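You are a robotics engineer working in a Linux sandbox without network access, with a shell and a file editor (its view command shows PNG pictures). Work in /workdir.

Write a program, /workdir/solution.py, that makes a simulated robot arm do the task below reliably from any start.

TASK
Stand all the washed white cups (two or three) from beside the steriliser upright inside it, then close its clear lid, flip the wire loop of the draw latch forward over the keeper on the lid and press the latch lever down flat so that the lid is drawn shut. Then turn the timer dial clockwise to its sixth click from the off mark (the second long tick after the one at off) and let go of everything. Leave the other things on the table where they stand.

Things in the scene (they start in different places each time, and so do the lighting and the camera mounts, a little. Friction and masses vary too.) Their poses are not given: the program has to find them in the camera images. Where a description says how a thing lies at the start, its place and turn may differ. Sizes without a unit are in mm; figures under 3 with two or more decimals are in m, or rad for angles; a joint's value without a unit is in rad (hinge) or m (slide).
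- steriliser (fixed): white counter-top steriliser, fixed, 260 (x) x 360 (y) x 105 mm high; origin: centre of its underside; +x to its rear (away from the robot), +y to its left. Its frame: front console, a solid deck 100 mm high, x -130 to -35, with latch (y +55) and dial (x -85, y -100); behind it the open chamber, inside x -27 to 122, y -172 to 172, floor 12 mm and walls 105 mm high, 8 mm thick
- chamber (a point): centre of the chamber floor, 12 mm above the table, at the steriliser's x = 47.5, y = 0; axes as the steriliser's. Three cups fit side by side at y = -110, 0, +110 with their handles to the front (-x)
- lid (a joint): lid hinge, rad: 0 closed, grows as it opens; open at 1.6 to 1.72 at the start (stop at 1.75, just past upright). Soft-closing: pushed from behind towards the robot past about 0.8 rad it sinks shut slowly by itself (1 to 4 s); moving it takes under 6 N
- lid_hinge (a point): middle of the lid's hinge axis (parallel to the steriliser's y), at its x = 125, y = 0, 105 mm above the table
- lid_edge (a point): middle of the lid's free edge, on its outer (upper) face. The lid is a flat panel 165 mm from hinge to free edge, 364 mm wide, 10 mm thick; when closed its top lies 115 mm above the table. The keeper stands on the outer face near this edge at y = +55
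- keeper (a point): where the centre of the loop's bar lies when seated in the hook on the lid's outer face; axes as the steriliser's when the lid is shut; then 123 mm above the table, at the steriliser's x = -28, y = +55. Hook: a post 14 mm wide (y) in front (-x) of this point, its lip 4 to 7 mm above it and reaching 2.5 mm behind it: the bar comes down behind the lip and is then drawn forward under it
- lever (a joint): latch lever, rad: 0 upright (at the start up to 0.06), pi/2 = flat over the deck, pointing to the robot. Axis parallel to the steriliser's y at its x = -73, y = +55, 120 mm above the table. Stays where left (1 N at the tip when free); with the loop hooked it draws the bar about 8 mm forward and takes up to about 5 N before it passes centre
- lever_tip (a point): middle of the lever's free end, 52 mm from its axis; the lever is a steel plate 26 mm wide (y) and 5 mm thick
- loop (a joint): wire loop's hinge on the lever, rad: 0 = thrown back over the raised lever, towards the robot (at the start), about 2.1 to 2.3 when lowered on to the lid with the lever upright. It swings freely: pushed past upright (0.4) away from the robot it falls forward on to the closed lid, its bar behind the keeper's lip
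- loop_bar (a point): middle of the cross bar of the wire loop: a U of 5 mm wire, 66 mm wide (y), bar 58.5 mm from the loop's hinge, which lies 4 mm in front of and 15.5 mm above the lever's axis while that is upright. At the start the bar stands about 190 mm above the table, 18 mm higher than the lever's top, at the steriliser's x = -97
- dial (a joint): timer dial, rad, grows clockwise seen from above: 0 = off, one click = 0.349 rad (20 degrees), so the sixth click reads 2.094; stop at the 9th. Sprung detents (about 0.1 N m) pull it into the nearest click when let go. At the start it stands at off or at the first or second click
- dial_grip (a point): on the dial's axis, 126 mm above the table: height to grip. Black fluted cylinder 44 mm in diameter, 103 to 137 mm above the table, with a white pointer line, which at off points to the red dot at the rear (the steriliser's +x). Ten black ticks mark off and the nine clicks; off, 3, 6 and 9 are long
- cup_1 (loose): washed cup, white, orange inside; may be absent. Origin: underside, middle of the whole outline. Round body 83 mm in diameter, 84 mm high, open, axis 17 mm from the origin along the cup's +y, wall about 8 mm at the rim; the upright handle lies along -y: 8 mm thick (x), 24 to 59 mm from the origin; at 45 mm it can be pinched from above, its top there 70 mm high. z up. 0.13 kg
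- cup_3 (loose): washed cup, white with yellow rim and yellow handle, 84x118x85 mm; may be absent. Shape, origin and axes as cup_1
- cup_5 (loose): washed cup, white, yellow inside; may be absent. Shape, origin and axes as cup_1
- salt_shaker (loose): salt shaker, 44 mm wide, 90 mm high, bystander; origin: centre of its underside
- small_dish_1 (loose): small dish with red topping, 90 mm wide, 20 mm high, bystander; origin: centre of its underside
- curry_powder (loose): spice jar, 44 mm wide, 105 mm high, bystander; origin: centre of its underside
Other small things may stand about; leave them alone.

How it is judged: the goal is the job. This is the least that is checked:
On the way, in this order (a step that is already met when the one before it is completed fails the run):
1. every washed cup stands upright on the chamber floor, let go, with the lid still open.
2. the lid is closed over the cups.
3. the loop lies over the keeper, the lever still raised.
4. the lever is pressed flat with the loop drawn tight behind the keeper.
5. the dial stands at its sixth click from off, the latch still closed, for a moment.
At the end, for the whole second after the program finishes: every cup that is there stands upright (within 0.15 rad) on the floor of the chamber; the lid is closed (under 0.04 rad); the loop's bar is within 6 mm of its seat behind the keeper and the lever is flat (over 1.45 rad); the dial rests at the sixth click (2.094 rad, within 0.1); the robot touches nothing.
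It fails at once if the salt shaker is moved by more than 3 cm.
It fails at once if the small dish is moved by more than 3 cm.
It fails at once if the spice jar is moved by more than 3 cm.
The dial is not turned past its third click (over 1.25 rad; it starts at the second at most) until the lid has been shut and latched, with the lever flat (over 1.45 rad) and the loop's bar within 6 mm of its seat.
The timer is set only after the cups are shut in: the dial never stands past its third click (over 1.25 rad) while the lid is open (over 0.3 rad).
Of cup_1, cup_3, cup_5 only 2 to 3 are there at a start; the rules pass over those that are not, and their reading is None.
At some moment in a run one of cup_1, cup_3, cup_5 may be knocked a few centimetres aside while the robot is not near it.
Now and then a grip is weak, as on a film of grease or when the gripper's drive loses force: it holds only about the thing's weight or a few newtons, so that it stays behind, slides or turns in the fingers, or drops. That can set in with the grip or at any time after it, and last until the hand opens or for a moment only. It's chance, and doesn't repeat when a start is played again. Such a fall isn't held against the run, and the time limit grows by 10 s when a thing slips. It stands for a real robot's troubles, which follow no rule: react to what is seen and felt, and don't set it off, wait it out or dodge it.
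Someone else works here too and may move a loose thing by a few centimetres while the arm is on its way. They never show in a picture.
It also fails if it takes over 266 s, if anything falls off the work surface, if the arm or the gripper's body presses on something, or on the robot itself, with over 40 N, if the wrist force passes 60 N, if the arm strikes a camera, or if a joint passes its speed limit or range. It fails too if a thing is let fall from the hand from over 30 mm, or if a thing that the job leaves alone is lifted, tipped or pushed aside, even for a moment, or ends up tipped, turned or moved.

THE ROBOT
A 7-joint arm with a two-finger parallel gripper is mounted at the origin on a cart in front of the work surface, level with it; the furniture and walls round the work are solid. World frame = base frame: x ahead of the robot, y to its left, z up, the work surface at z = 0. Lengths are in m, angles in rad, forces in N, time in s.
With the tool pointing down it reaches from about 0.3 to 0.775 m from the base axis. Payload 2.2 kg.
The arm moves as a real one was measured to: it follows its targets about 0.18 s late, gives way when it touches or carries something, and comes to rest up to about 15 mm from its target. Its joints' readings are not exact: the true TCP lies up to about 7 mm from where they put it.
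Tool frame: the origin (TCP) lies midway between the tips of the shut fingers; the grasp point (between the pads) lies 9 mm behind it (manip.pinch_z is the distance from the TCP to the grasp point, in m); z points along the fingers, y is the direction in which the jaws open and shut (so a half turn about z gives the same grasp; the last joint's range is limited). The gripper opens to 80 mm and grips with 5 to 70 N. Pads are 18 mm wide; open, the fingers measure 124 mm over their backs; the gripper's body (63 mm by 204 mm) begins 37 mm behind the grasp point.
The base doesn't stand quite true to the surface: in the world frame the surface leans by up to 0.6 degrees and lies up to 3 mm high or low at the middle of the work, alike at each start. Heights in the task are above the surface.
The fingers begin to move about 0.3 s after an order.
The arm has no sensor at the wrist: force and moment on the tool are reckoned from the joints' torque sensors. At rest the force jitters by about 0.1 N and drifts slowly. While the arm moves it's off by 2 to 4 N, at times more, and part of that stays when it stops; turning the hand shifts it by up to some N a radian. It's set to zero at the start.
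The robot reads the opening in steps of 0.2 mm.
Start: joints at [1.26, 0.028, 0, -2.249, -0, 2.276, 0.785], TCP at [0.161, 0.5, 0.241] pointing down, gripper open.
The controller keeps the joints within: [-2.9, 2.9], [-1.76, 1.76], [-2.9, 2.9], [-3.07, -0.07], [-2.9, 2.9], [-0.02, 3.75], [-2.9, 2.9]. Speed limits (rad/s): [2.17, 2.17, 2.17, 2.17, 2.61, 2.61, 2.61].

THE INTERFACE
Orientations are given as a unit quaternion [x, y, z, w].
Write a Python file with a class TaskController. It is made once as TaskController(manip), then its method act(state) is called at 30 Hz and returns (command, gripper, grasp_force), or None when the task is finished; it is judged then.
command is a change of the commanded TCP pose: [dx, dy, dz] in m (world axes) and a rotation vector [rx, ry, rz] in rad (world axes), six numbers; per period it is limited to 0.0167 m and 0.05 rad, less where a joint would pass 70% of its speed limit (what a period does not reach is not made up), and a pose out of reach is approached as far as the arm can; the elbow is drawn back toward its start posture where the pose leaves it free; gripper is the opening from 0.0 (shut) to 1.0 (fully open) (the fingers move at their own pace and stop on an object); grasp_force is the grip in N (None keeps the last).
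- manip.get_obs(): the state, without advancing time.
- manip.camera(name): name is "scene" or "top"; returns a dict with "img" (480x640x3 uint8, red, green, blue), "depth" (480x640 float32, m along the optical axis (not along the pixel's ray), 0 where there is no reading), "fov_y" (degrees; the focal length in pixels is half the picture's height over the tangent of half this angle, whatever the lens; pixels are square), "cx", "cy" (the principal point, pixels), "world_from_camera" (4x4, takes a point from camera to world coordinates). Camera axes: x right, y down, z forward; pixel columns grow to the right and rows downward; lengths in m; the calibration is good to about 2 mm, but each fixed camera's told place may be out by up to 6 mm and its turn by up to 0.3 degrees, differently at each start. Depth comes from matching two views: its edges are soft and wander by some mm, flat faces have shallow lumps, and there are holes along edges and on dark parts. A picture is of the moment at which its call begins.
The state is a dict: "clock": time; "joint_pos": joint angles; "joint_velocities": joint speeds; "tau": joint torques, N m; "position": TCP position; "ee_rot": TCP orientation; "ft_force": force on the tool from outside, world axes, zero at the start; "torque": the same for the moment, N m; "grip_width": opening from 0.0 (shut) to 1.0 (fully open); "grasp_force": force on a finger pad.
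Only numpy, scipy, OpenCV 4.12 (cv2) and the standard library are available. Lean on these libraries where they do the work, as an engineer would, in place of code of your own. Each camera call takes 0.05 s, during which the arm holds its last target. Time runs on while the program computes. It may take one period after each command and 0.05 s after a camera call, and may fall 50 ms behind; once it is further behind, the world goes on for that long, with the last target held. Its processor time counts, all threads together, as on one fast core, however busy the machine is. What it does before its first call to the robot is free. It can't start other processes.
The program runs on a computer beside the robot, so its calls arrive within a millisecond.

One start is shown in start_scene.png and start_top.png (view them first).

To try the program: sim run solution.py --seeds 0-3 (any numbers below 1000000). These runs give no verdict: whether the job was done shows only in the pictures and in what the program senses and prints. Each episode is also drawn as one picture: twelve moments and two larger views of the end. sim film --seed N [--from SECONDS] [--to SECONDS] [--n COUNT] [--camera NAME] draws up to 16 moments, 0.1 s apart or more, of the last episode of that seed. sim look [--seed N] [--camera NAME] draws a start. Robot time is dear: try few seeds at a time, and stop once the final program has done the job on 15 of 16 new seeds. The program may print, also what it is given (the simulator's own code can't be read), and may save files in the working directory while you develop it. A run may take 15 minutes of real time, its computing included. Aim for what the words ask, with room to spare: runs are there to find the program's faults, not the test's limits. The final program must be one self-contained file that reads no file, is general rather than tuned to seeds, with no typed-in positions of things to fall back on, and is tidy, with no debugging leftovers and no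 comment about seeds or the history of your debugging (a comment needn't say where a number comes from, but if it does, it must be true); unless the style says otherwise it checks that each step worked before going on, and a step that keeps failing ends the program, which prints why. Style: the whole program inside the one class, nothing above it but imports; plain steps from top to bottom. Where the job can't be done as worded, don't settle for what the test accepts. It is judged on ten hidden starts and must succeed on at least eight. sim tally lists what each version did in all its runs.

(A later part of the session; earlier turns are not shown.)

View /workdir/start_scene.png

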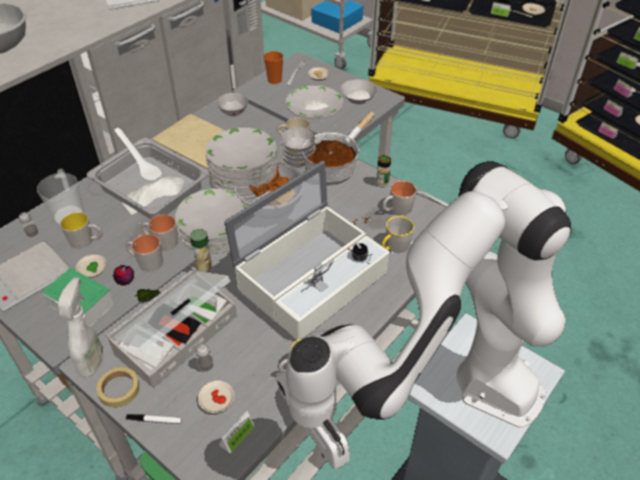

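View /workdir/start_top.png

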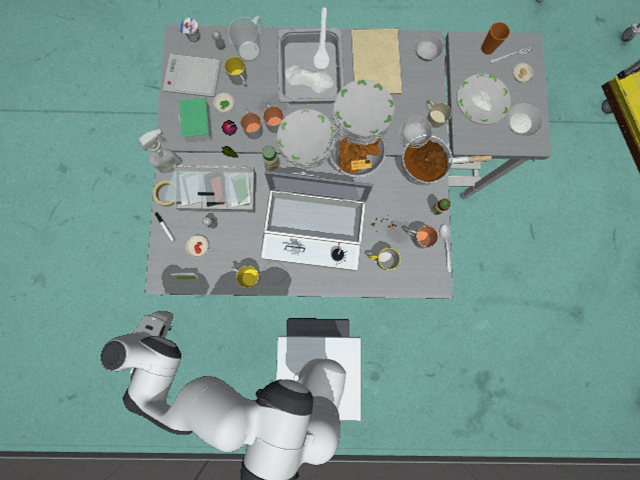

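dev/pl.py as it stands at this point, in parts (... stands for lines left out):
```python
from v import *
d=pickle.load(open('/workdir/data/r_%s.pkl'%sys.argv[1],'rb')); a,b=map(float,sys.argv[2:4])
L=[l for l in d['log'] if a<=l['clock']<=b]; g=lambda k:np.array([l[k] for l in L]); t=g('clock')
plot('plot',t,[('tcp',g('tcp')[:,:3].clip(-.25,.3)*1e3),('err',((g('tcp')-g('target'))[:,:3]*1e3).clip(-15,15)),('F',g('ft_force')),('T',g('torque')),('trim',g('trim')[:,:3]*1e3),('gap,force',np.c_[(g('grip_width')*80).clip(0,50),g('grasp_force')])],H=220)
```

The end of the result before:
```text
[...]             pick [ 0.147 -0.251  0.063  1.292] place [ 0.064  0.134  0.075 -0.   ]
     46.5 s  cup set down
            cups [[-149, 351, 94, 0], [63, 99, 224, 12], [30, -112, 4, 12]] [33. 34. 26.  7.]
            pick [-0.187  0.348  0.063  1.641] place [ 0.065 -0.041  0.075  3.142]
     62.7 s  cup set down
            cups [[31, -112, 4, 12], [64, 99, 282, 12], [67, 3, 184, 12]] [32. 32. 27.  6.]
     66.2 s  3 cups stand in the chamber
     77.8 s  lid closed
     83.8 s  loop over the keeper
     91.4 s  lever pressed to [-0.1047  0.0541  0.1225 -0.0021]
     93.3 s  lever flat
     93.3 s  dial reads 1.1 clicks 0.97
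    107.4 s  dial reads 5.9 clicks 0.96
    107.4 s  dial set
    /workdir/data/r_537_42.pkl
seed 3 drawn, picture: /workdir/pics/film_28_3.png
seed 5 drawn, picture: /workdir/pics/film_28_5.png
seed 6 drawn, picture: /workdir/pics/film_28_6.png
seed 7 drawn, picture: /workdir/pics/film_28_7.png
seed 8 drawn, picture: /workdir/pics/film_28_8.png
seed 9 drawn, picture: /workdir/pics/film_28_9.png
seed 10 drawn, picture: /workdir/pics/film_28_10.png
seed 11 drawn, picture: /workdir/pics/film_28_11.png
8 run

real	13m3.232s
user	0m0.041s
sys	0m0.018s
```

```bash
cd /workdir; sim film --seed 10 --from 35 --to 38 --n 4 --camera top; sim film --seed 10 --from 35 --to 38 --n 4 --camera scene; ls -t pics | head -3; cd dev; python3 - <<'E'
from rv import *
save('all',np.hstack([tile(ctl('537_42',i),(-.25,.28,-.5,0),.001,.08) for i in (0,2)]))
E
```

```text
picture: /workdir/pics/part_0_10.png
picture: /workdir/pics/part_1_10.png
part_1_10.png
part_0_10.png
film_28_11.png
```

View /workdir/pics/part_0_10.png

View /workdir/pics/film_28_10.png

View /workdir/pics/all.png

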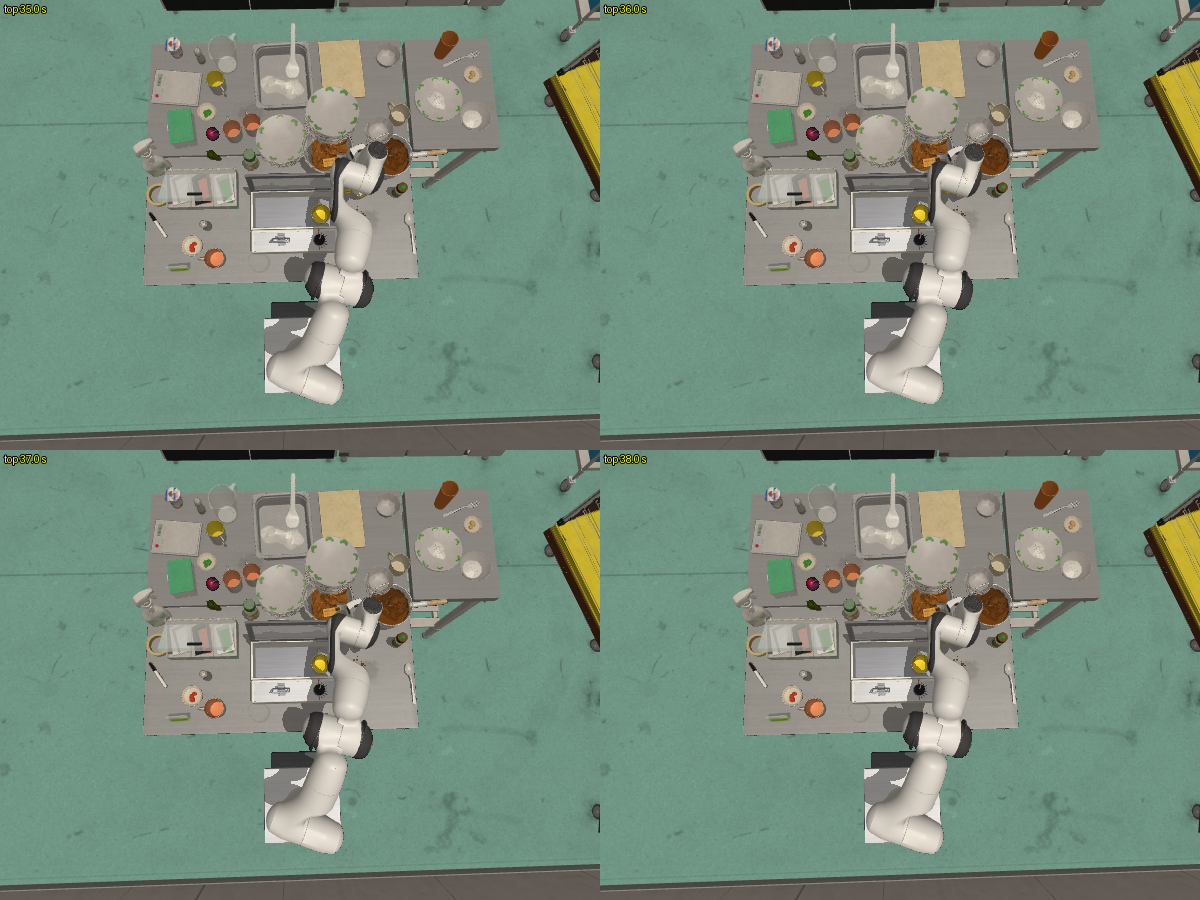

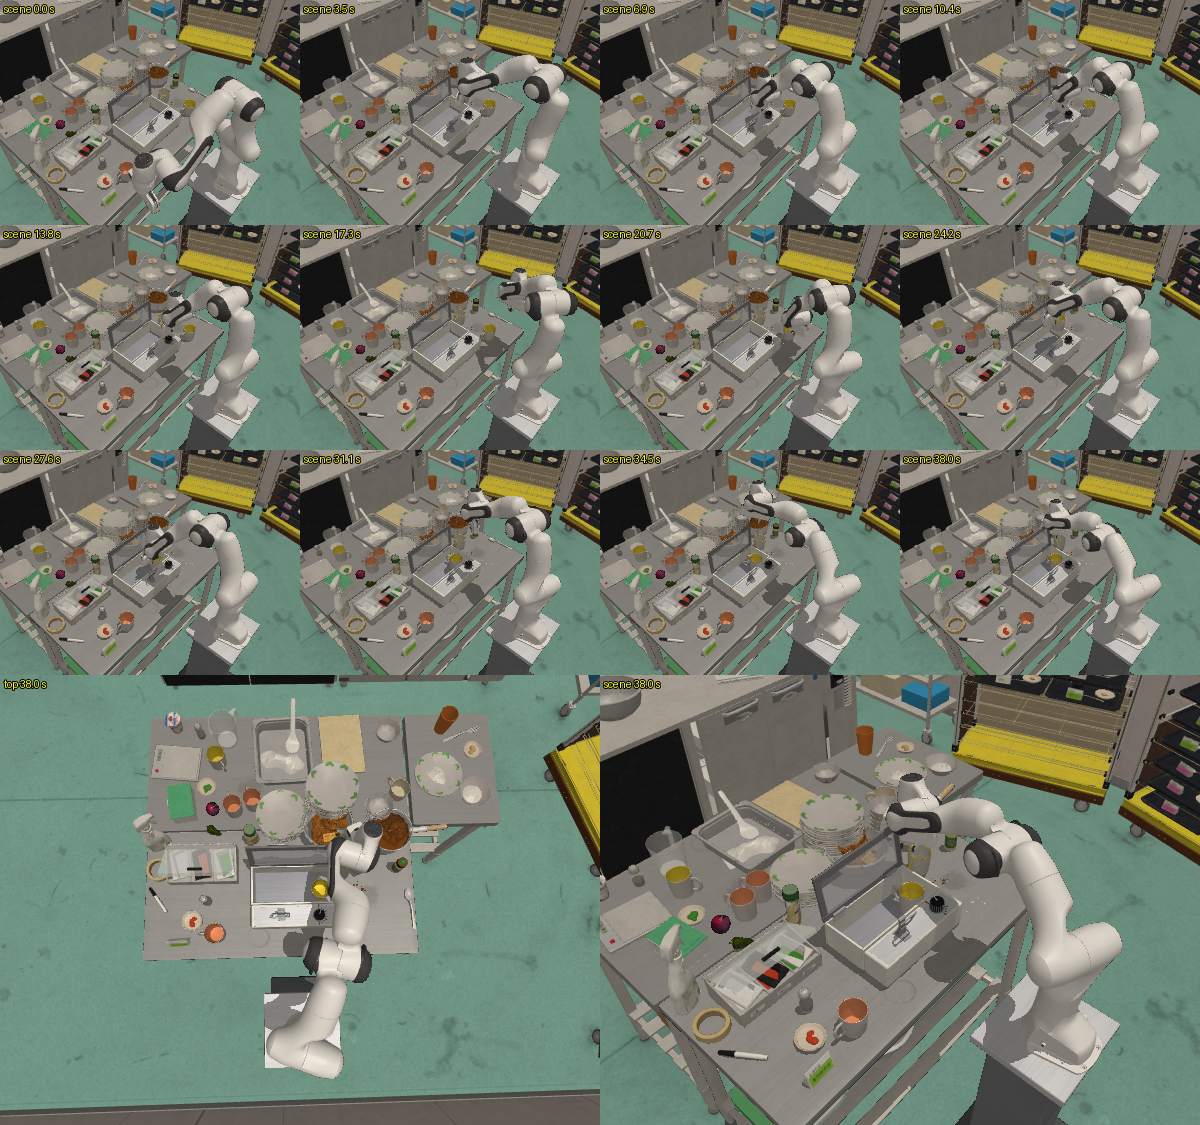

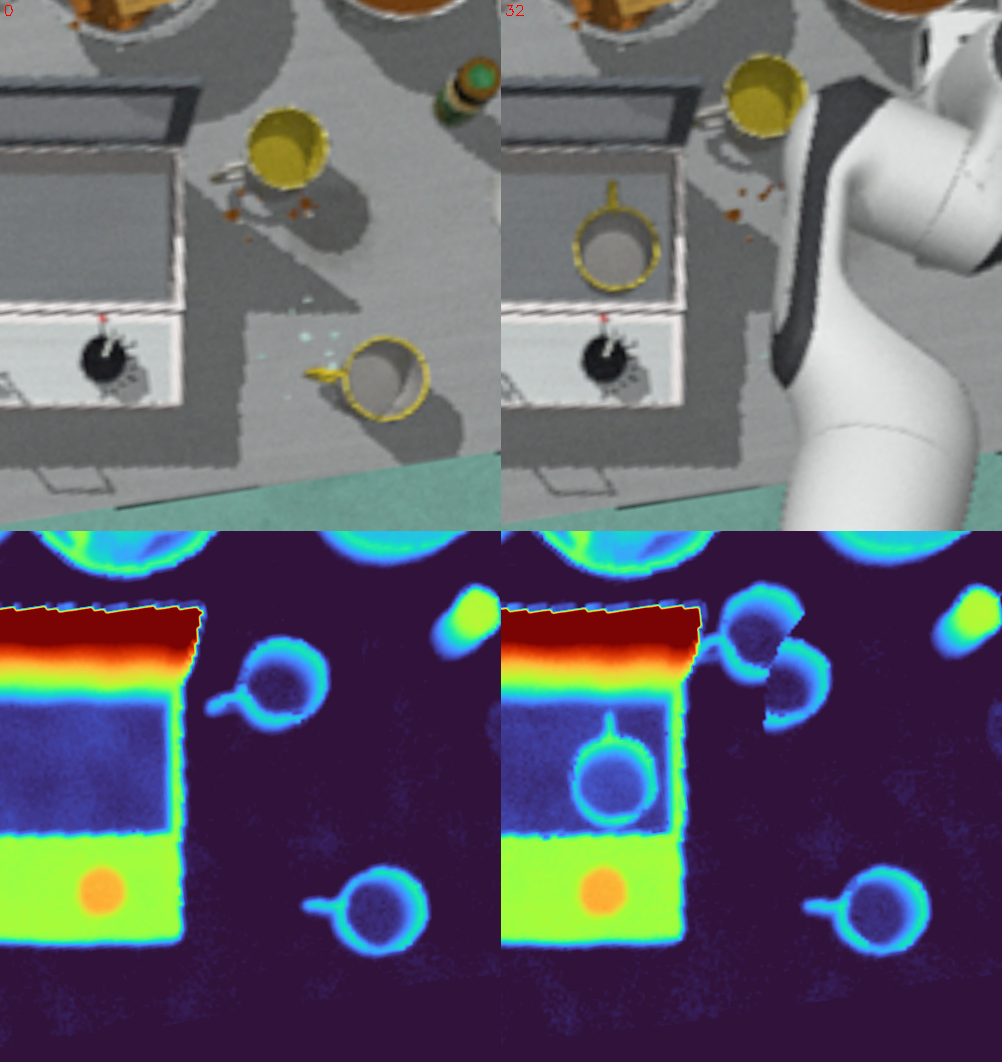

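```bash
cd /workdir/dev; cat > grips.py <<'E'
from v import *
import glob,os
from scipy import ndimage
for f in sorted(glob.glob('/workdir/data/r_*.pkl'),key=os.path.getmtime)[-int(sys.argv[1]):]:
    L=pickle.load(open(f,'rb'))['log']; g=lambda k:np.array([l[k] for l in L]); w=g('grip_width')*80; F=g('grasp_force'); t=g('clock')
    lab,n=ndimage.label((g('opening')==0)&(w>1.5)); out=[]
    for i in range(1,n+1):
        k=np.where(lab==i)[0]
        if len(k)>45: k=k[25:]; out.append('%.0fs w%.1f-%.1f F%.0f-%.0f'%(t[k[0]],w[k].min(),w[k].max(),F[k].min(),F[k].max()))
    print(f[14:],out, 'q3',g('joint_pos')[g('tcp')[:,2]<.07,2][::60].round(2))
E
python3 grips.py 12
cat > a.py <<'E'
from v import *
def fk(q):
    dh=[(0,.333,0),(0,0,-1),(0,.316,1),(.0825,0,1),(-.0825,.384,-1),(0,0,1),(.088,0,1)]; T=np.eye(4); out=[]
    for (a,d,al),t in zip(dh,q):
        al*=np.pi/2; c,s,ca,sa=np.cos(t),np.sin(t),np.cos(al),np.sin(al)
        T=T@np.array([[c,-s,0,a],[s*ca,c*ca,-sa,-d*sa],[s*sa,c*sa,ca,d*ca],[0,0,0,1]]); out.append(T)
    return out
pts=[]
for n in range(12):
    d=load(n); T=fk(d['st']['joint_pos'])
    for cam in('top','scene'):
        D=np.stack([c['depth'] for c in d[cam]]); ok=cv2.erode((D>0).all(0).astype(np.uint8),np.ones((2,2)))>0
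        P=cloud(d[cam][0],D.mean(0))[ok]-T[4][:3,3]; pts.append(P[np.linalg.norm(P,axis=1)<.3])
print(T[4][:3,3],T[6][:3,3],d['st']['position'],T[3][:3,3])
P=np.vstack(pts); a=1.26; P=P@np.array([[np.cos(a),-np.sin(a),0],[np.sin(a),np.cos(a),0],[0,0,1]])
ims=[]
for i,j,k in((0,1,2),(0,2,1),(1,2,0)):
    im=np.full((600,600,3),255,np.uint8); o=np.argsort(P[:,k]); im[(300-P[o,j]*1e3).astype(int).clip(0,599),(300+P[o,i]*1e3).astype(int).clip(0,599)]=heat(P[o,k][None],-.2,.2)[0]
    im[::50]=128; im[:,::50]=128; im[300]=0; im[:,300]=0; ims.append(im)
save('all',np.hstack(ims))
E
python3 a.py
```

View /workdir/pics/all.png

```text
r_536_20.pkl ['22s w4.4-4.4 F37-38', '39s w4.4-4.4 F37-41', '57s w4.1-4.1 F40-40', '106s w43.2-43.2 F40-40'] q3 [-0.06  0.02 -0.  ]
r_528_30.pkl ['21s w4.4-4.6 F38-39', '38s w4.6-4.6 F39-39', '83s w43.2-43.2 F40-40'] q3 [-0.06  0.04]
r_545_-17.pkl ['21s w4.1-4.4 F38-39', '39s w4.8-4.8 F38-39', '88s w43.2-43.2 F40-40'] q3 [-0.09  0.02]
r_549_52.pkl ['36s w4.4-4.6 F17-40', '53s w4.4-4.4 F36-38', '98s w43.2-43.2 F40-40'] q3 [-0.05  0.07]
r_548_31.pkl ['20s w4.4-4.6 F38-39', '37s w4.6-4.6 F27-39', '53s w4.4-4.4 F37-38', '100s w43.2-43.2 F40-40'] q3 [-0.07 -0.02  0.04]
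r_520_37.pkl ['21s w4.1-4.4 F38-39', '38s w4.6-4.6 F39-39', '55s w4.4-4.4 F37-38', '101s w43.2-43.2 F40-40'] q3 [-0.07  0.    0.02]
r_539_-22.pkl ['22s w4.1-4.4 F38-39', '46s w4.4-4.6 F39-39', '62s w4.6-4.8 F37-40', '79s w4.1-4.4 F38-39', '126s w43.2-43.2 F40-40'] q3 [-0.01  0.    0.03]
r_526_-10.pkl ['22s w4.4-4.4 F38-39', '48s w4.4-4.6 F38-39', '65s w4.1-4.4 F39-40', '113s w43.2-43.2 F40-40'] q3 [-0.05 -0.08  0.04]
r_556_-46.pkl ['23s w4.6-4.8 F37-38', '48s w4.1-4.4 F37-37', '98s w43.2-43.2 F40-40'] q3 [ 0.07 -0.  ]
r_537_42.pkl ['21s w4.4-4.4 F40-41', '37s w4.6-4.6 F40-40', '53s w4.1-4.4 F37-37', '100s w43.2-43.2 F40-40'] q3 [-0.06  0.    0.06]
r_537_19.pkl ['22s w4.4-4.4 F38-38', '40s w4.4-4.6 F37-38', '62s w4.4-4.6 F38-40', '85s w4.4-4.4 F38-38', '131s w43.2-43.2 F40-40'] q3 [-0.03  0.   -0.04]
[0.13365478 0.41609758 0.46108414] [0.16056718 0.49988126 0.46122203] [0.16067097 0.50020868 0.2420223 ] [0.02779841 0.08654054 0.64668811]
```

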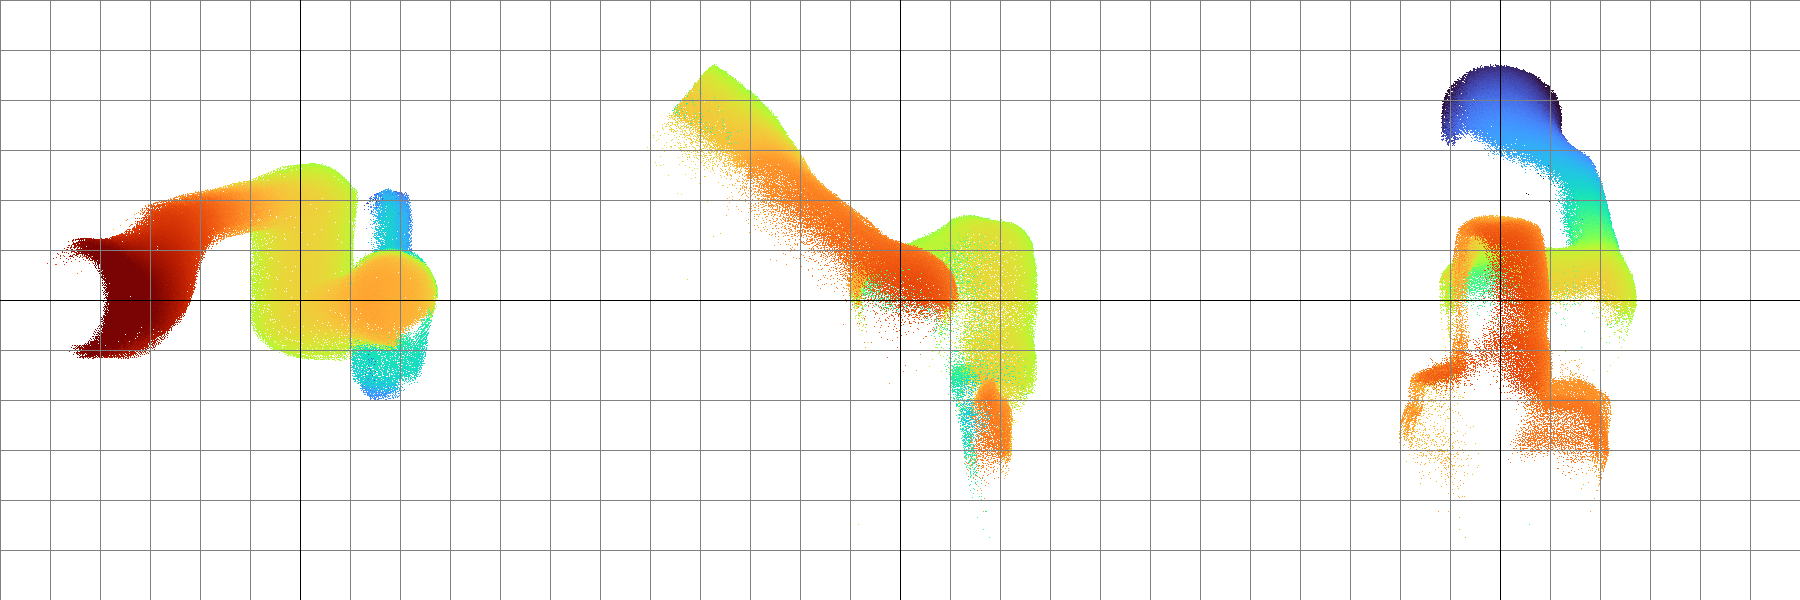

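```bash
cd /workdir/dev; python3 - <<'E'
from v import *
for n,a,b in(('549_52',36,45),('548_31',37,46)):
    L=pickle.load(open('/workdir/data/r_%s.pkl'%n,'rb'))['log']
    print([(round(l['clock'],2),round(l['grasp_force']),round(l['tcp'][2],3)) for l in L if a<l['clock']<b and l['grasp_force']<33 and l['opening']==0])
E
python3 - <<'E'
from ed import *
R("""    is found, all poses are (x, y, height above the table, yaw) in its frame; at
    yaw 0 the jaws open along its y.
""","""    is found, all poses are (x, y, height above the table, yaw, lean) in its frame.
    At yaw 0 the jaws open along its y; lean tips the hand about the jaws' direction.
""")
R("""    FINGER_HALF_WIDTH, FINGER_THICKNESS = 0.010, 0.014
    BODY_HALF_SIZE, BODY_ABOVE_TIPS = np.array([0.032, 0.102]), 0.046
""","""    FINGER_HALF_WIDTH, FINGER_THICKNESS = 0.010, 0.014
    PINCH_OPENING = 0.036
    REACH = 0.775
""")
R("CUP_RADIUS, WALL_RADIUS, HANDLE_REACH = 0.0415, 0.0375, 0.076","CUP_RADIUS, WALL_RADIUS, HANDLE_REACH = 0.0415, 0.038, 0.076")
B("    def touch_steriliser","        self.arm_offset = np.array([dx",'''    def touch_steriliser(self):
        """Feel two walls and the deck to learn how the arm's readings differ from the camera's."""
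        inside = self.pose(0.015, -0.13, 0.088)
        self.opening = 0.0
        yield from self.travel(self.above(inside))
        yield from self.move(inside, settle=0.004)
        front = yield from self.touch([-1, 0, 0], 0.06)
        yield from self.move(inside, settle=0.004)
        side = yield from self.touch([0, -1, 0], 0.06)
        yield from self.move(inside)
        yield from self.move_to_height(0.14)
        dx = front[0] - (self.CHAMBER_FRONT + self.FINGER_HALF_WIDTH)
        dy = side[1] + (self.CHAMBER_SIDE - self.FINGER_THICKNESS)
        yield from self.move(self.pose(dx - 0.06, dy - 0.155, 0.135))
        yield from self.move(self.raised(self.target, -0.012), settle=0.004)
        top = yield from self.touch([0, 0, -1], 0.05)
        yield from self.move_to_height(self.TRAVEL_HEIGHT)
''')
B("    def load_cup(self","    def free_place",'''    def load_cup(self, cup):
        """Pinch a cup by its rim and stand it in the chamber. False calls for a new look at everything."""
        cups = self.find_cups()
        if not self.in_chamber(cup):
            cup, cups = yield from self.look_again_at(cup)
            if cup is None:
                self.say("the cup is not where it was")
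                return False
            if any(map(self.in_chamber, self.cups_to_move(cups))):
                self.say("a cup in the chamber has shifted and takes up the room")
                return False
        placed = [c for c in cups if self.in_chamber(c) and np.hypot(*(c - cup)[:2]) > 0.03]
        obstacles = self.obstacles_round(cup)
        plan = self.plan_into_chamber(cup, placed, obstacles)
        if plan[0] < 0.008 and not self.in_chamber(cup):
            plan = max(plan, self.plan_into_the_open(cup, obstacles), key=lambda p: p[0])
        room, pick, route, place = plan
        if room < 0.003:
            raise RuntimeError("there is no room to move the cup")

        if not (yield from self.pick_up(pick, route[0])):
            return False
        for pose in route[1:]:
            if (yield from self.move(pose, speed=0.3, stop=lambda: not self.holds_cup())):
                self.say("the cup slipped out of the fingers")
                yield from self.move_to_height(self.TRAVEL_HEIGHT)
                return False
        if not (yield from self.set_down(place)):
            self.say("the cup does not go down there: taking it back")
            for pose in route[::-1]:
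                yield from self.move(pose)
            yield from self.set_down(pick)
            yield from self.let_go()
            return False
        held = self.holds_cup()
        yield from self.let_go()
        self.say("cup set down" if held else "the cup slipped out while it was lowered")
        return held and self.in_chamber(place)

    def look_again_at(self, cup):
        """Look from close by, in case the cup was moved. Returns it (None if it is gone) and all cups."""
        x, y, _ = self.to_world(np.r_[cup[:2], 0])
        reach = np.clip(np.hypot(x, y) - 0.03, 0.4, 0.68)
        for further in (0, 0.12):
            # The wrist bulges to the arm's left, so on the right it has to stand further off.
            bearing = np.arctan2(y, x) + (0.15 + further if y > 0 else -0.2 - further) / reach
            spot = self.from_world(np.r_[reach * self.unit(bearing), 0])
            yield from self.look_from(self.pose(*spot[:2], self.TRAVEL_HEIGHT, np.pi / 2))
            cups = self.find_cups()
            near = [c for c in cups if np.hypot(*(c - cup)[:2]) < 0.1 and self.in_plain_view(c)]
            if near:
                return min(near, key=lambda c: np.hypot(*(c - cup)[:2])), cups
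        return None, cups

    def pick_up(self, pick, lifted):
        self.opening = self.PINCH_OPENING
        yield from self.travel(self.above(pick))
        yield from self.move(self.raised(pick, 0.045), settle=0.003)
        blocked = yield from self.move(pick, speed=0.07, settle=0.003, stop=self.force_guard([0, 0, -1]))
        if not blocked:
            yield from self.set_fingers(0.0)
        if blocked or not self.grips_firmly():
            self.say("no firm hold on the rim")
            yield from self.let_go()
            return False
        if (yield from self.move(lifted, speed=0.2, stop=lambda: not self.grips_firmly())):
            self.say("the grip gave way during the lift")
            if self.holds_cup():
                yield from self.set_down(pick)
                yield from self.let_go()
            yield from self.move_to_height(self.TRAVEL_HEIGHT)
            return False
        return True

    def holds_cup(self):
        return 0.002 < self.finger_gap() < 0.016

    def grips_firmly(self):
        return self.holds_cup() and max(self.pad_forces) > 0.3 * self.grip_force

    def set_down(self, pose):
        """Lower the cup until it bears on something; say whether that is at the given pose."""
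        yield from self.move(self.target, settle=0.004)
        blocked = yield from self.move(self.raised(pose, 0.022), speed=0.13, settle=0.004,
                                       stop=self.force_guard([0, 0, -1], 7.0))
        if not blocked:
            yield from self.move(self.raised(pose, -0.012), speed=0.04, stop=self.force_guard([0, 0, -1], 4.0))
        return self.tcp()[2] < pose[2] + 0.03

    def let_go(self):
        yield from self.set_fingers(max(0.022, self.opening, self.finger_gap() + 0.012))
        yield from self.move_to_height(self.target[2] + 0.035, speed=0.1)
        yield from self.move_to_height(self.TRAVEL_HEIGHT)

    # ----------------------------------------------------------------- planning
    # A plan is (least clearance, pinch pose, poses on the way, set-down pose).

    def plan_into_chamber(self, cup, placed, obstacles):
        """Choose the spot on the rim and the place in the chamber that leave the most room."""
        centre, handle, base = cup[:2], cup[2], cup[3]
        gate = centre if self.in_chamber(cup) else np.array([-0.02, np.copysign(0.26, centre[1])])
        tall = obstacles[obstacles[:, 2] > 0.14]
        plans = []
        for flank, skew, side in itertools.product((1, -1), np.radians([0, 12, -12, 24, -24, 36, -36]), (1, -1)):
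            rim = handle + flank * np.pi / 2 + skew
            turn = self.wrap(side * np.pi / 2 - rim)
            goal, goal_room = self.free_place(handle + turn, side, placed, np.sign(centre[1]))
            handle_tips = np.linspace(centre, gate, 7) + self.HANDLE_REACH * self.unit(handle + np.linspace(0, turn, 7))
            handle_room = spatial.distance.cdist(handle_tips, tall[:, :2]).min(initial=1.0)
            for yaw in self.wrap(rim - np.pi / 2) + np.pi * np.array([-1, 0, 1]):
                pick = self.pinch(centre, base, rim, yaw)
                place = self.pinch(goal, self.FLOOR, rim + turn, yaw + turn)
                route = [self.above(pose, self.CARRY_HEIGHT)
                         for pose in (pick, self.pinch(gate, 0, rim + turn, yaw + turn), place)]
                if not all(map(self.can_reach, route)):
                    continue
                room = min(self.clearance(pick, obstacles), handle_room,
                           *(self.clearance(pose, tall) for pose in np.linspace(*route[:2], 7)))
                score = (min(room, 0.025) - 5 * max(0, 0.01 - room)
                         + 2 * goal_room + 0.4 * abs(goal[1]) * (len(placed) < 2)
                         - 0.008 * abs(skew) - 0.002 * abs(turn) - 0.002 * abs(yaw - self.target[3]))
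                plans.append((score, (min(room, goal_room), pick, route, place)))
        return max(plans, key=lambda plan: plan[0], default=(0, (0, None, None, None)))[1]

    def plan_into_the_open(self, cup, obstacles):
        """For a hemmed-in cup: any pinch, the hand leaning if need be, to stand it on a clear part of the table."""
        cell, centre = 0.004, cup[:2]
        places = centre + self.grid(-0.3, 0.3, -0.3, 0.3, cell)
        distance = np.linalg.norm(places - centre, axis=2)
        clear = (np.abs(self.sample(self.points[..., 2], places, 0)) < 0.012) | (distance < 0.085)
        space = np.minimum(ndimage.distance_transform_edt(clear) * cell, 0.11)
        allowed = (places[..., 0] < 0.05) & (distance > 0.06) & (distance < 0.2)
        goal = places.reshape(-1, 2)[np.argmax(np.where(allowed, space - 0.05 * distance, -1))]
        goal_room = space[allowed].max(initial=0) - self.HANDLE_REACH
        plans = []
        for turn, lean, half_turns in itertools.product(np.radians(np.arange(60, 301, 20)), (0, 0.35, -0.35), (-1, 0, 1)):
            rim = cup[2] + turn
            yaw = self.wrap(rim - np.pi / 2) + np.pi * half_turns
            pick, place = self.pinch(centre, 0, rim, yaw, lean), self.pinch(goal, 0, rim, yaw, lean)
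            if self.can_reach(pick) and self.can_reach(place):
                route = [self.above(pose, self.CARRY_HEIGHT) for pose in (pick, place)]
                room = min(goal_room, *(self.clearance(pose, obstacles) for pose in (pick, place, *np.linspace(*route, 4))))
                score = min(room, 0.02) - 0.01 * abs(lean) - 0.001 * abs(yaw - self.target[3])
                plans.append((score, (room, pick, route, place)))
        return max(plans, key=lambda plan: plan[0], default=(0, (0, None, None, None)))[1]

    def pinch(self, centre, base, rim, yaw, lean=0.0):
        """The pose that pinches a cup's wall at the bearing `rim` from its axis."""
        pose = self.pose(*(centre + self.WALL_RADIUS * self.unit(rim)), base + self.PINCH_HEIGHT, yaw, lean)
        pose[:2] += self.manip.pinch_z * self.attitude(pose).apply([0, 0, 1])[:2]
        return pose

''')
B("    def room(self","    # ---------------------------------------------------------- lid",'''    def obstacles_round(self, cup):
        """Points of everything else that stands near a cup, without the smear at the edges of tall things."""
        step = cv2.morphologyEx(self.depth, cv2.MORPH_GRADIENT, np.ones((3, 3)))
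        distance = np.linalg.norm(self.points[..., :2] - cup[:2], axis=2)
        own = (distance < self.HANDLE_REACH + 0.006) & (self.points[..., 2] < cup[3] + 0.09)
        across, along = np.moveaxis((self.points[..., :2] - cup[:2]) @ self.turn_matrix(cup[2] - np.pi / 2), 2, 0)
        own &= (distance < self.CUP_RADIUS + 0.009) | ((np.abs(across) < 0.014) & (along > 0))
        return self.points[self.valid & (step < 0.08) & (self.points[..., 2] > 0.03) & (distance < 0.36) & ~own]

    def clearance(self, pose, points):
        """Least distance from the points to the fingers, the gripper's body and the wrist."""
        axes = self.attitude(pose).as_matrix()
        local = (points - pose[:3]) @ axes
        gaps = []
        for half_size, above_tips in (([0.012, self.PINCH_OPENING / 2 + self.FINGER_THICKNESS], 0.0),
                                      ([0.032, 0.102], 0.046)):
            outside = np.c_[np.abs(local[:, :2]) - half_size, local[:, 2] + above_tips]
            gaps.append(np.linalg.norm(np.maximum(outside, 0), axis=1))

        # The wrist is a capsule that lies across the forearm, mostly to its left.
        up = -axes[:, 2]
        forearm = np.r_[self.unit(self.bearing(pose) - self.heading), -0.35]
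        left = np.cross(up, forearm) / np.linalg.norm(np.cross(up, forearm))
        local = points - (pose[:3] + 0.219 * up - 0.088 * np.cross(left, up))
        gaps.append(np.linalg.norm(local - np.outer(np.clip(local @ left, -0.015, 0.095), left), axis=1) - 0.06)
        return np.min(gaps, initial=1.0)

    def bearing(self, pose):
        """The direction of a pose from the robot's base."""
        x, y, _ = self.to_world(pose[:3])
        return np.arctan2(y, x)

    def can_reach(self, pose):
        last_joint = np.pi / 4 + self.bearing(pose) - self.heading - pose[3]
        return abs(last_joint) < 2.65 and 0.28 < np.hypot(*self.to_world(pose[:3])[:2]) < self.REACH

''')
R("from scipy import ndimage, optimize","from scipy import ndimage, optimize, spatial")
B("    def close_lid","    # --------------------------------------------------------------- perception",'''    def close_lid(self):
        """Reach over the lid and draw it forward with the shut fingers until it sinks by itself."""
        def behind_lid(angle, gap=0.0):
            x, z = self.LID_HINGE + self.turn_matrix(-angle) @ [-0.14, 0.010]
            return self.pose(x + self.FINGER_HALF_WIDTH + gap, -0.02, z)

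        start = behind_lid(1.75, gap=0.016)
        self.opening = 0.0
        yield from self.travel(self.pose(0, start[1], 0.31))
        yield from self.move(self.above(start, 0.31), settle=0.005)
        if not (yield from self.move(start, speed=0.12, stop=self.force_guard([0, 0, -1], 8.0))):
            arc = [behind_lid(angle) for angle in np.linspace(1.7, 0.55, 12)]
            yield from self.move(*arc, speed=0.11, stop=self.force_guard([-1, 0, 0], 20.0))
        yield from self.move_to_height(max(self.TRAVEL_HEIGHT, self.target[2] + 0.07))
        yield from self.wait(2.0)

    def flip_loop(self):
        """Push the loop past upright with a finger on either side of the lever."""
        start, end = self.pose(-0.135, self.LATCH_Y, 0.174), self.pose(-0.068, self.LATCH_Y, 0.174)
        self.opening = 0.044
        yield from self.travel(self.above(start))
        yield from self.move(start, speed=0.15, settle=0.002)
        yield from self.move(end, speed=0.06, settle=0.004, stop=self.force_guard([1, 0, 0], 10.0))
        yield from self.move_to_height(self.TRAVEL_HEIGHT)

    def press_lever(self):
        """Draw the lever forward and down with the shut fingers, then press it on its stop."""
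        def on_lever(angle, gap=0.0):
            x, z = self.LEVER_AXIS + self.turn_matrix(angle) @ [0.0025, 0.04]
            return self.pose(x + self.FINGER_HALF_WIDTH + gap, self.LATCH_Y, z)

        start, flat = on_lever(0, gap=0.012), on_lever(np.pi / 2)
        self.opening, self.lever_on_stop = 0.0, False
        yield from self.travel(self.above(start))
        yield from self.move(self.raised(start, 0.03), settle=0.002)
        if not (yield from self.move(start, speed=0.08, settle=0.003, stop=self.force_guard([0, 0, -1]))):
            arc = [on_lever(angle) for angle in np.linspace(0, 1.4, 10)]
            yield from self.move(*arc, speed=0.04, stop=self.force_guard([-0.7, 0, -0.7], 25.0))
            felt = yield from self.move(self.raised(flat, -0.025), speed=0.025, stop=self.force_guard([0, 0, -1], 10.0))
            self.lever_on_stop = felt and abs(self.target[2] - flat[2]) < 0.004
        yield from self.move_to_height(self.TRAVEL_HEIGHT)

    def turn_dial(self):
        """Grip the dial and turn it by the clicks that are still missing."""
        angle = (self.WANTED_CLICK - self.read_dial()) * self.CLICK
        grip = self.pose(*self.DIAL, 0.119, angle / 2)
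        self.opening = 0.064
        yield from self.travel(self.above(grip))
        yield from self.move(self.raised(grip, 0.036), settle=0.002)
        if not (yield from self.move(grip, speed=0.08, settle=0.002, stop=self.force_guard([0, 0, -1]))):
            self.trimming = False  # The dial holds the hand in place.
            yield from self.set_fingers(0.0)
            if 0.038 < self.finger_gap() < 0.05:
                end = self.tcp()[3] - angle
                for _ in range(2):
                    yield from self.move(self.target + self.pose(0, 0, 0, end - self.tcp()[3]), turn_speed=0.9)
                    yield from self.wait(0.4)
            yield from self.set_fingers(0.064)
            self.trimming = True
        yield from self.move_to_height(0.155, speed=0.1)
        yield from self.move_to_height(self.TRAVEL_HEIGHT)

''')
R("""        if self.depth is not None:
            arm = ndimage.binary_dilation(self.unproject(depth)[..., 2] > 0.29, iterations=4)
            depth, valid = np.where(arm, self.depth, depth), np.where(arm, self.valid, valid)
""","""        if self.depth is not None:
            heights = self.unproject(depth)[..., 2]
            arm = (heights > 0.29) | ((heights > 0.22) & ~ndimage.binary_dilation(self.points[..., 2] > 0.15, iterations=2))
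            self.hidden = ndimage.binary_dilation(arm, iterations=3)
            depth, valid = np.where(self.hidden, self.depth, depth), np.where(self.hidden, self.valid, valid)
""")
R("    def heights_in(",'''    def in_plain_view(self, cup):
        return not self.sample(self.hidden, cup[:2] + 0.05 * self.unit(np.linspace(0, 2 * np.pi, 24))[None], 0.08).any()

    def heights_in(''')
R("(np.hypot(*points.T[:2]) < 0.775)","(np.hypot(*points.T[:2]) < self.REACH)")
R("axis=2) > 0.82]","axis=2) > self.REACH + 0.05]")
B("        spokes = centre + along","        return np.array([*centre",'''        spokes = centre + along * np.arange(0.05, 0.071, 0.002)[:, None]
        heights = self.points[..., 2]
        loose = heights * ~(self.on_steriliser(self.points, 0.006) | (heights > 0.11))
        ridge, left, right = (self.sample(loose, spokes + shift * across, base + 0.065).mean(axis=1)
                              for shift in (0, 0.013, -0.013))
        # The handle is a narrow ridge; if none shows, it is where the lid covers it.
        covered = (self.sample(heights, spokes, base + 0.065) > 0.12).mean(axis=1)
        handle = np.minimum(ridge, base + 0.07) - np.maximum(left, right) + 0.012 * covered
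        handle = ndimage.gaussian_filter1d(handle, 2, mode="wrap")
''')
B("        self.target = np.array([0, 0, 0, np.pi / 2])","        self.trail = coll","""        self.target = self.pose(0, 0, 0, np.pi / 2)
        self.target = self.home_pose = self.tcp()
        self.aside_pose = self.pose(*self.from_world(np.array([0.33, 0.33, 0]))[:2], self.TRAVEL_HEIGHT, 0.3)
""")
R("""        self.trim, self.trimming =""","""        self.pad_forces = collections.deque(maxlen=4)
        self.trim, self.trimming =""")
R("""        \"\"\"The pose that the joints read.\"\"\"""","""        \"\"\"The position and yaw that the joints read, with the lean that is asked for.\"\"\"""")
R("- self.arm_offset, yaw]","- self.arm_offset, yaw, self.target[4]]")
R("""Rotation.from_euler("xz", [np.pi, self.heading + self.target[3]])""","""Rotation.from_euler("z", self.heading) * self.attitude(self.target)""")
R("""        self.forces.append(self.state["ft_force"])
""","""        self.forces.append(self.state["ft_force"])
        self.pad_forces.append(self.state["grasp_force"])
""")
B("        x, y, _ = self.to_world(path","        times = np.r_[0,","""        wrist_turns = np.abs(legs[:, 3] - np.diff([self.bearing(pose) for pose in path]))
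        times = np.max([np.linalg.norm(legs[:, :3], axis=1) / speed, np.linalg.norm(legs[:, 3:], axis=1) / turn_speed,
                        wrist_turns / 1.4], axis=0)
""")
R("np.r_[self.tcp()[:3], self.target[3]], trim","np.r_[self.tcp()[:3], self.target[3:]], trim")
R("""        via = [[-0.11, 0, pose[2], (self.target[3] + pose[3]) / 2]] if self.target[1] * pose[1] < -0.06 else []
""","""        via = [self.pose(-0.11, 0, *(self.target + pose)[2:] / 2)] if self.target[1] * pose[1] < -0.06 else []
""")
R("self.move([*self.target[:2], height, self.target[3]], speed=speed)","self.move(self.above(self.target, height), speed=speed)")
R("np.r_[direction, 0] * distance","self.pose(*direction) * distance")
R("    def to_world(",'''    @staticmethod
    def pose(x, y, height, yaw=0.0, lean=0.0):
        return np.array([x, y, height, yaw, lean], float)

    def above(self, pose, height=TRAVEL_HEIGHT):
        return self.pose(*pose[:2], height, *pose[3:])

    def raised(self, pose, rise):
        return self.above(pose, pose[2] + rise)

    @staticmethod
    def attitude(pose):
        return Rotation.from_euler("xyz", [np.pi, pose[4], pose[3]])

    def to_world(''')
W()
E
python3 - <<'E'
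s=open('hook.py').read()
s=s.replace("""    def plan_transfer(s,*a):
        r=super().plan_transfer(*a); print('        pick',r[0].round(3),'place',r[2].round(3)); return r
""","""    def plan_into_chamber(s,*a):
        r=super().plan_into_chamber(*a); print('        plan',[np.round(r[i],3) for i in(0,1,3)] if r[0] else 0); return r
    def plan_into_the_open(s,*a):
        r=super().plan_into_the_open(*a); print('        OPEN',[np.round(r[i],3) for i in(0,1,3)] if r[0] else 0); return r
""")
open('hook.py','w').write(s)
E
cat > off.py <<'E'
from rv import *
import time
class M:
    pinch_z=.0088
    def __init__(s,d): s.d=d; s.i=0
    def camera(s,n): s.i+=1; return s.d[n][s.i%4]
for n in range(12):
    d=load(n); c=solution.TaskController(M(d)); c.state=d['st']; c.find_table_and_steriliser(); c.start_servo()
    cups=c.find_cups(); print(n,round(c.heading,2))
    placed=[]; todo=c.cups_to_move(cups)
    for i,cup in enumerate(todo):
        c.target=c.pose(0,0,0,1.57); t=time.time(); ob=c.obstacles_round(cup)
        room,pick,route,place=c.plan_into_chamber(cup,placed,ob)
        rim=np.arctan2(*(pick[:2]-cup[:2])[::-1]); turn=place[3]-pick[3]; g=place[:2]-.038*c.unit(rim+turn); placed.append(np.r_[g,cup[2]+turn,0])
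        print('    ',cup.round(3),round(room,3),round(c.clearance(pick,ob),3),pick.round(3),'->',g.round(3),round(np.degrees(c.wrap(cup[2]+turn))),round(time.time()-t,2))
c=ctl('537_42',2); c.manip=M(0); c.target=c.pose(0,0,0,1.57); print(c.find_cups())
c=ctl('537_42',0); c.manip=M(0); c.target=c.pose(0,0,0,1.57)
for cup in([.184,-.261,1.9,0],[.19,-.24,1.9,0],[.144,-.291,1.8,0]):
    cup=np.array(cup); ob=c.obstacles_round(cup); ob=ob[np.hypot(ob[:,0]-.132,ob[:,1]+.284)>.085]; t=time.time()
    print(c.plan_into_chamber(cup,[],ob)[:2]); r=c.plan_into_the_open(cup,ob); print(r[0],r[1],r[3],time.time()-t)
E
python3 off.py
```

```text
[(39.19, 17, np.float64(0.194))]
[(38.23, 31, np.float64(0.192)), (38.27, 28, np.float64(0.193)), (38.3, 27, np.float64(0.194)), (38.33, 27, np.float64(0.194)), (38.37, 27, np.float64(0.195)), (38.4, 27, np.float64(0.195)), (38.43, 27, np.float64(0.195)), (38.47, 27, np.float64(0.196)), (38.5, 27, np.float64(0.196)), (38.53, 27, np.float64(0.196)), (38.57, 27, np.float64(0.196)), (38.6, 27, np.float64(0.196)), (38.63, 27, np.float64(0.196)), (38.67, 27, np.float64(0.196)), (38.7, 27, np.float64(0.196)), (38.73, 27, np.float64(0.196)), (38.77, 27, np.float64(0.195)), (38.8, 27, np.float64(0.195)), (38.83, 27, np.float64(0.195)), (38.87, 27, np.float64(0.195)), (38.9, 27, np.float64(0.195)), (38.93, 27, np.float64(0.195)), (38.97, 27, np.float64(0.195)), (39.0, 27, np.float64(0.195)), (39.03, 27, np.float64(0.195)), (39.07, 27, np.float64(0.195)), (39.1, 27, np.float64(0.195)), (39.13, 27, np.float64(0.195)), (39.17, 27, np.float64(0.195)), (39.2, 27, np.float64(0.195)), (39.23, 27, np.float64(0.195)), (39.27, 27, np.float64(0.195)), (39.3, 27, np.float64(0.194)), (39.33, 27, np.float64(0.194)), (39.37, 27, np.float64(0.194)), (39.4, 27, np.float64(0.194)), (39.43, 27, np.float64(0.194)), (39.47, 27, np.float64(0.194)), (39.5, 27, np.float64(0.194)), (39.53, 27, np.float64(0.194)), (39.57, 27, np.float64(0.194)), (39.6, 27, np.float64(0.194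)), (39.63, 27, np.float64(0.194)), (39.67, 27, np.float64(0.194)), (39.7, 27, np.float64(0.194)), (39.73, 27, np.float64(0.194)), (39.77, 27, np.float64(0.194)), (39.8, 27, np.float64(0.195)), (39.83, 27, np.float64(0.195)), (39.87, 27, np.float64(0.195)), (39.9, 27, np.float64(0.195)), (39.93, 27, np.float64(0.195)), (39.97, 27, np.float64(0.195)), (40.0, 27, np.float64(0.195)), (40.03, 27, np.float64(0.195)), (40.07, 27, np.float64(0.195)), (40.1, 27, np.float64(0.195)), (40.13, 27, np.float64(0.195)), (40.17, 27, np.float64(0.196)), (40.2, 27, np.float64(0.196)), (40.23, 27, np.float64(0.196)), (40.27, 27, np.float64(0.196)), (40.3, 27, np.float64(0.196)), (40.33, 27, np.float64(0.197)), (40.37, 27, np.float64(0.197)), (40.4, 27, np.float64(0.198)), (40.43, 27, np.float64(0.199)), (40.47, 27, np.float64(0.199)), (40.5, 27, np.float64(0.2)), (40.53, 27, np.float64(0.2)), (40.57, 27, np.float64(0.2)), (40.6, 27, np.float64(0.2)), (40.63, 27, np.float64(0.2)), (40.67, 27, np.float64(0.2)), (40.7, 27, np.float64(0.2)), (40.73, 27, np.float64(0.199)), (40.77, 27, np.float64(0.199)), (40.8, 27, np.float64(0.198)), (40.83, 27, np.float64(0.198)), (40.87, 27, np.float64(0.197)), (40.9, 27, np.float64(0.197)), (40.93, 27, np.float64(0.197)), (40.97, 27, np.float64(0.196)), (41.0, 27, np.float64(0.196)), (41.03, 27, np.float64(0.196)), (41.07, 27, np.float64(0.195)), (41.1, 27, np.float64(0.195)), (41.13, 27, np.float64(0.195)), (41.17, 27, np.float64(0.195)), (41.2, 27, np.float64(0.195)), (41.23, 27, np.float64(0.195)), (41.27, 27, np.float64(0.195)), (41.3, 27, np.float64(0.195)), (41.33, 27, np.float64(0.195)), (41.37, 27, np.float64(0.195)), (41.4, 27, np.float64(0.195)), (41.43, 27, np.float64(0.195)), (41.47, 27, np.float64(0.195)), (41.5, 27, np.float64(0.195)), (41.53, 27, np.float64(0.195)), (41.57, 27, np.float64(0.195)), (41.6, 27, np.float64(0.195)), (41.63, 27, np.float64(0.195)), (41.67, 27, np.float64(0.195)), (41.7, 27, np.float64(0.194)), (41.73, 27, np.float64(0.193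)), (41.77, 27, np.float64(0.192)), (41.8, 27, np.float64(0.191)), (41.83, 27, np.float64(0.189)), (41.87, 27, np.float64(0.187)), (41.9, 27, np.float64(0.185)), (41.93, 27, np.float64(0.183)), (41.97, 27, np.float64(0.18)), (42.0, 27, np.float64(0.177)), (42.03, 27, np.float64(0.174)), (42.07, 27, np.float64(0.17)), (42.1, 27, np.float64(0.167)), (42.13, 27, np.float64(0.163)), (42.17, 27, np.float64(0.159)), (42.2, 27, np.float64(0.154)), (42.23, 27, np.float64(0.15)), (42.27, 27, np.float64(0.146)), (42.3, 27, np.float64(0.142)), (42.33, 27, np.float64(0.137)), (42.37, 27, np.float64(0.133)), (42.4, 27, np.float64(0.129)), (42.43, 27, np.float64(0.125)), (42.47, 27, np.float64(0.121)), (42.5, 27, np.float64(0.118)), (42.53, 27, np.float64(0.115)), (42.57, 27, np.float64(0.111)), (42.6, 27, np.float64(0.109)), (42.63, 27, np.float64(0.106)), (42.67, 27, np.float64(0.104)), (42.7, 27, np.float64(0.102)), (42.73, 27, np.float64(0.1)), (42.77, 27, np.float64(0.099)), (42.8, 27, np.float64(0.098)), (42.83, 27, np.float64(0.098)), (42.87, 27, np.float64(0.098)), (42.9, 27, np.float64(0.098)), (42.93, 27, np.float64(0.098)), (42.97, 27, np.float64(0.098)), (43.0, 27, np.float64(0.098)), (43.03, 27, np.float64(0.098)), (43.07, 27, np.float64(0.098)), (43.1, 27, np.float64(0.098)), (43.13, 27, np.float64(0.097)), (43.17, 27, np.float64(0.097)), (43.2, 27, np.float64(0.096)), (43.23, 27, np.float64(0.096)), (43.27, 27, np.float64(0.095)), (43.3, 27, np.float64(0.094)), (43.33, 27, np.float64(0.093)), (43.37, 27, np.float64(0.092)), (43.4, 27, np.float64(0.091)), (43.43, 27, np.float64(0.09)), (43.47, 27, np.float64(0.089)), (43.5, 27, np.float64(0.088)), (43.53, 27, np.float64(0.087)), (43.57, 27, np.float64(0.085)), (43.6, 27, np.float64(0.084)), (43.63, 27, np.float64(0.082)), (43.67, 27, np.float64(0.081)), (43.7, 27, np.float64(0.079)), (43.73, 27, np.float64(0.078)), (43.77, 27, np.float64(0.077)), (43.8, 27, np.float64(0.076)), (43.83, 27, np.float64(0.076)), (43.87,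 27, np.float64(0.076))]
0 0.1
     [-0.145 -0.318  2.199  0.   ] 0.012 0.035 [-0.176 -0.34   0.063  2.199  0.   ] -> [ 0.03  -0.118] 0 0.16
     [ 0.033 -0.412  1.326  0.   ] 0.012 0.034 [ 0.068 -0.398  0.063  1.955  0.   ] -> [0.038 0.118] -36 0.19
     [-0.149  0.32   2.094  0.   ] 0.02 0.045 [-0.117  0.339  0.063  2.094  0.   ] -> [ 0.065 -0.014] -180 0.78
1 -0.07
     [-0.094 -0.455  1.606  0.   ] 0.012 0.04 [-0.132 -0.456  0.063  1.606  0.   ] -> [ 0.03  -0.118] 0 0.14
     [-0.173  0.335  1.466  0.   ] 0.012 0.034 [-0.135  0.331  0.063  1.466  0.   ] -> [0.03  0.118] 0 0.55
2 0.03
     [-0.059 -0.294  2.025  0.   ] 0.012 0.042 [-0.093 -0.311  0.063  2.025  0.   ] -> [ 0.03  -0.118] 0 0.15
     [ 0.05  -0.33   1.571  0.   ] 0.012 0.023 [ 0.088 -0.33   0.063  1.571  0.   ] -> [0.03  0.118] 0 0.18
     [-0.136  0.292  1.326  0.   ] 0.023 0.056 [-0.173  0.301  0.063  1.326  0.   ] -> [ 0.03  -0.012] 0 0.58
3 -0.07
     [-0.121 -0.411  1.222  0.   ] 0.012 0.052 [-0.157 -0.398  0.063  1.222  0.   ] -> [ 0.03  -0.118] 0 0.12
     [-0.006 -0.296  1.361  0.   ] 0.012 0.056 [-0.044 -0.288  0.063 -1.78   0.   ] -> [0.065 0.118] -180 0.18
     [-0.116  0.328  1.78   0.   ] 0.023 0.036 [-0.154  0.32   0.063  1.78   0.   ] -> [0.065 0.012] -180 0.36
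4 0.04
     [-0.2   -0.242  2.129  0.   ] 0.012 0.04 [-0.233 -0.262  0.063  2.129  0.   ] -> [ 0.03  -0.118] 0 0.19
     [-0.018 -0.29   1.99   0.   ] 0.012 0.031 [ 0.017 -0.275  0.063  1.99   0.   ] -> [0.03  0.118] 0 0.23
5 -0.13
     [ 0.114 -0.404  1.676  0.   ] 0.012 0.035 [ 0.076 -0.408  0.063  1.676  0.   ] -> [ 0.03  -0.118] 0 0.24
     [-0.19   0.291  1.676  0.   ] 0.012 0.035 [-0.153  0.295  0.063  1.676  0.   ] -> [0.065 0.096] -180 0.56
6 -0.03
     [-0.133 -0.4    1.676  0.   ] 0.012 0.048 [-0.171 -0.404  0.063  1.676  0.   ] -> [ 0.03  -0.118] 0 0.09
     [ 0.053 -0.353  1.466  0.   ] 0.012 0.023 [ 0.09  -0.357  0.063  1.466  0.   ] -> [0.03  0.118] 0 0.13
     [-0.11   0.265  1.71   0.   ] 0.023 0.05 [-0.147  0.26   0.063  1.71   0.   ] -> [0.065 0.012] -180 0.39
7 0.01
     [-0.141 -0.354  1.815  0.   ] 0.012 0.051 [-0.178 -0.363  0.063  1.815  0.   ] -> [ 0.03  -0.118] 0 0.08
     [ 0.028 -0.34   1.152  0.   ] 0.012 0.032 [ 0.065 -0.348  0.063  1.361  0.   ] -> [0.031 0.118] -12 0.15
     [-0.111  0.332  1.361  0.   ] 0.023 0.053 [-0.148  0.34   0.063  1.361  0.   ] -> [ 0.03  -0.012] 0 0.5
8 -0.0
     [-0.102 -0.308  1.466  0.   ] 0.012 0.051 [-0.14  -0.304  0.063  1.466  0.   ] -> [ 0.03  -0.118] 0 0.1
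     [ 0.099 -0.282  1.85   0.   ] 0.012 0.044 [ 0.062 -0.293  0.063 -1.292  0.   ] -> [0.065 0.118] -180 0.16
     [-0.145  0.34   1.641  0.   ] 0.023 0.031 [-0.107  0.334  0.063  1.431  0.   ] -> [0.031 0.012] 12 0.31
9 0.08
     [-0.207 -0.259  1.361  0.   ] 0.012 0.045 [-0.244 -0.251  0.063  1.361  0.   ] -> [ 0.03  -0.118] 0 0.16
     [-0.008  0.468  1.466  0.   ] 0.012 0.043 [-0.045  0.472  0.063  1.466  0.   ] -> [0.065 0.118] -180 0.34
10 0.11
     [-0.124 -0.331  1.955  0.   ] 0.012 0.04 [-0.159 -0.345  0.063  1.955  0.   ] -> [ 0.03  -0.118] 0 0.16
     [ 0.002 -0.386  1.257  0.   ] 0.012 0.028 [ 0.039 -0.39   0.063  1.466  0.   ] -> [0.031 0.118] -12 0.18
     [-0.093  0.252  1.292  0.   ] 0.023 0.032 [-0.13   0.263  0.063  1.292  0.   ] -> [ 0.03  -0.012] 0 0.59
11 -0.14
     [-0.1   -0.383  1.466  0.   ] 0.012 0.041 [-0.138 -0.379  0.063  1.466  0.   ] -> [ 0.03  -0.118] 0 0.14
     [ 0.131 -0.284  1.885  0.   ] 0.012 0.041 [ 0.095 -0.296  0.063 -1.257  0.   ] -> [0.065 0.118] -180 0.23
     [-0.148  0.351  1.676  0.   ] 0.023 0.023 [-0.112  0.363  0.063  1.885  0.   ] -> [ 0.064 -0.012] 168 0.33
[array([-0.15014008,  0.35041504,  1.6406095 ,  0.        ]), array([-0.09857792, -0.38339274,  1.50098316,  0.        ]), array([ 0.03053571, -0.11236666,  0.06981317,  0.012     ]), array([ 0.18353863, -0.26103114,  1.81514242,  0.        ])]
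(np.float64(0.0004825552822251), array([ 0.14768729, -0.24980237,  0.063     ,  1.27168147,  0.        ]))
0.016086915465770707 [ 0.14598877 -0.2638726   0.063       1.72546707 -0.35      ] [-0.03001123 -0.2878726   0.063       1.72546707 -0.35      ] 0.9369871616363525
(np.float64(-0.001328341113013276), array([ 0.15215269, -0.2365969 ,  0.063     ,  1.48112098,  0.        ]))
0.013201611164936233 [ 0.15329864 -0.22969876  0.063       1.37640122 -0.35      ] [-0.03070136 -0.27369876  0.063       1.37640122 -0.35      ] 0.9455475807189941
(np.float64(0.012), array([ 0.10699379, -0.29963368,  0.063     ,  1.8       ,  0.        ]))
0.0324054278980631 [ 0.10605677 -0.29307645  0.063       1.62546707  0.        ] [ 0.01005677 -0.30907645  0.063       1.62546707  0.        ] 0.7143714427947998
```

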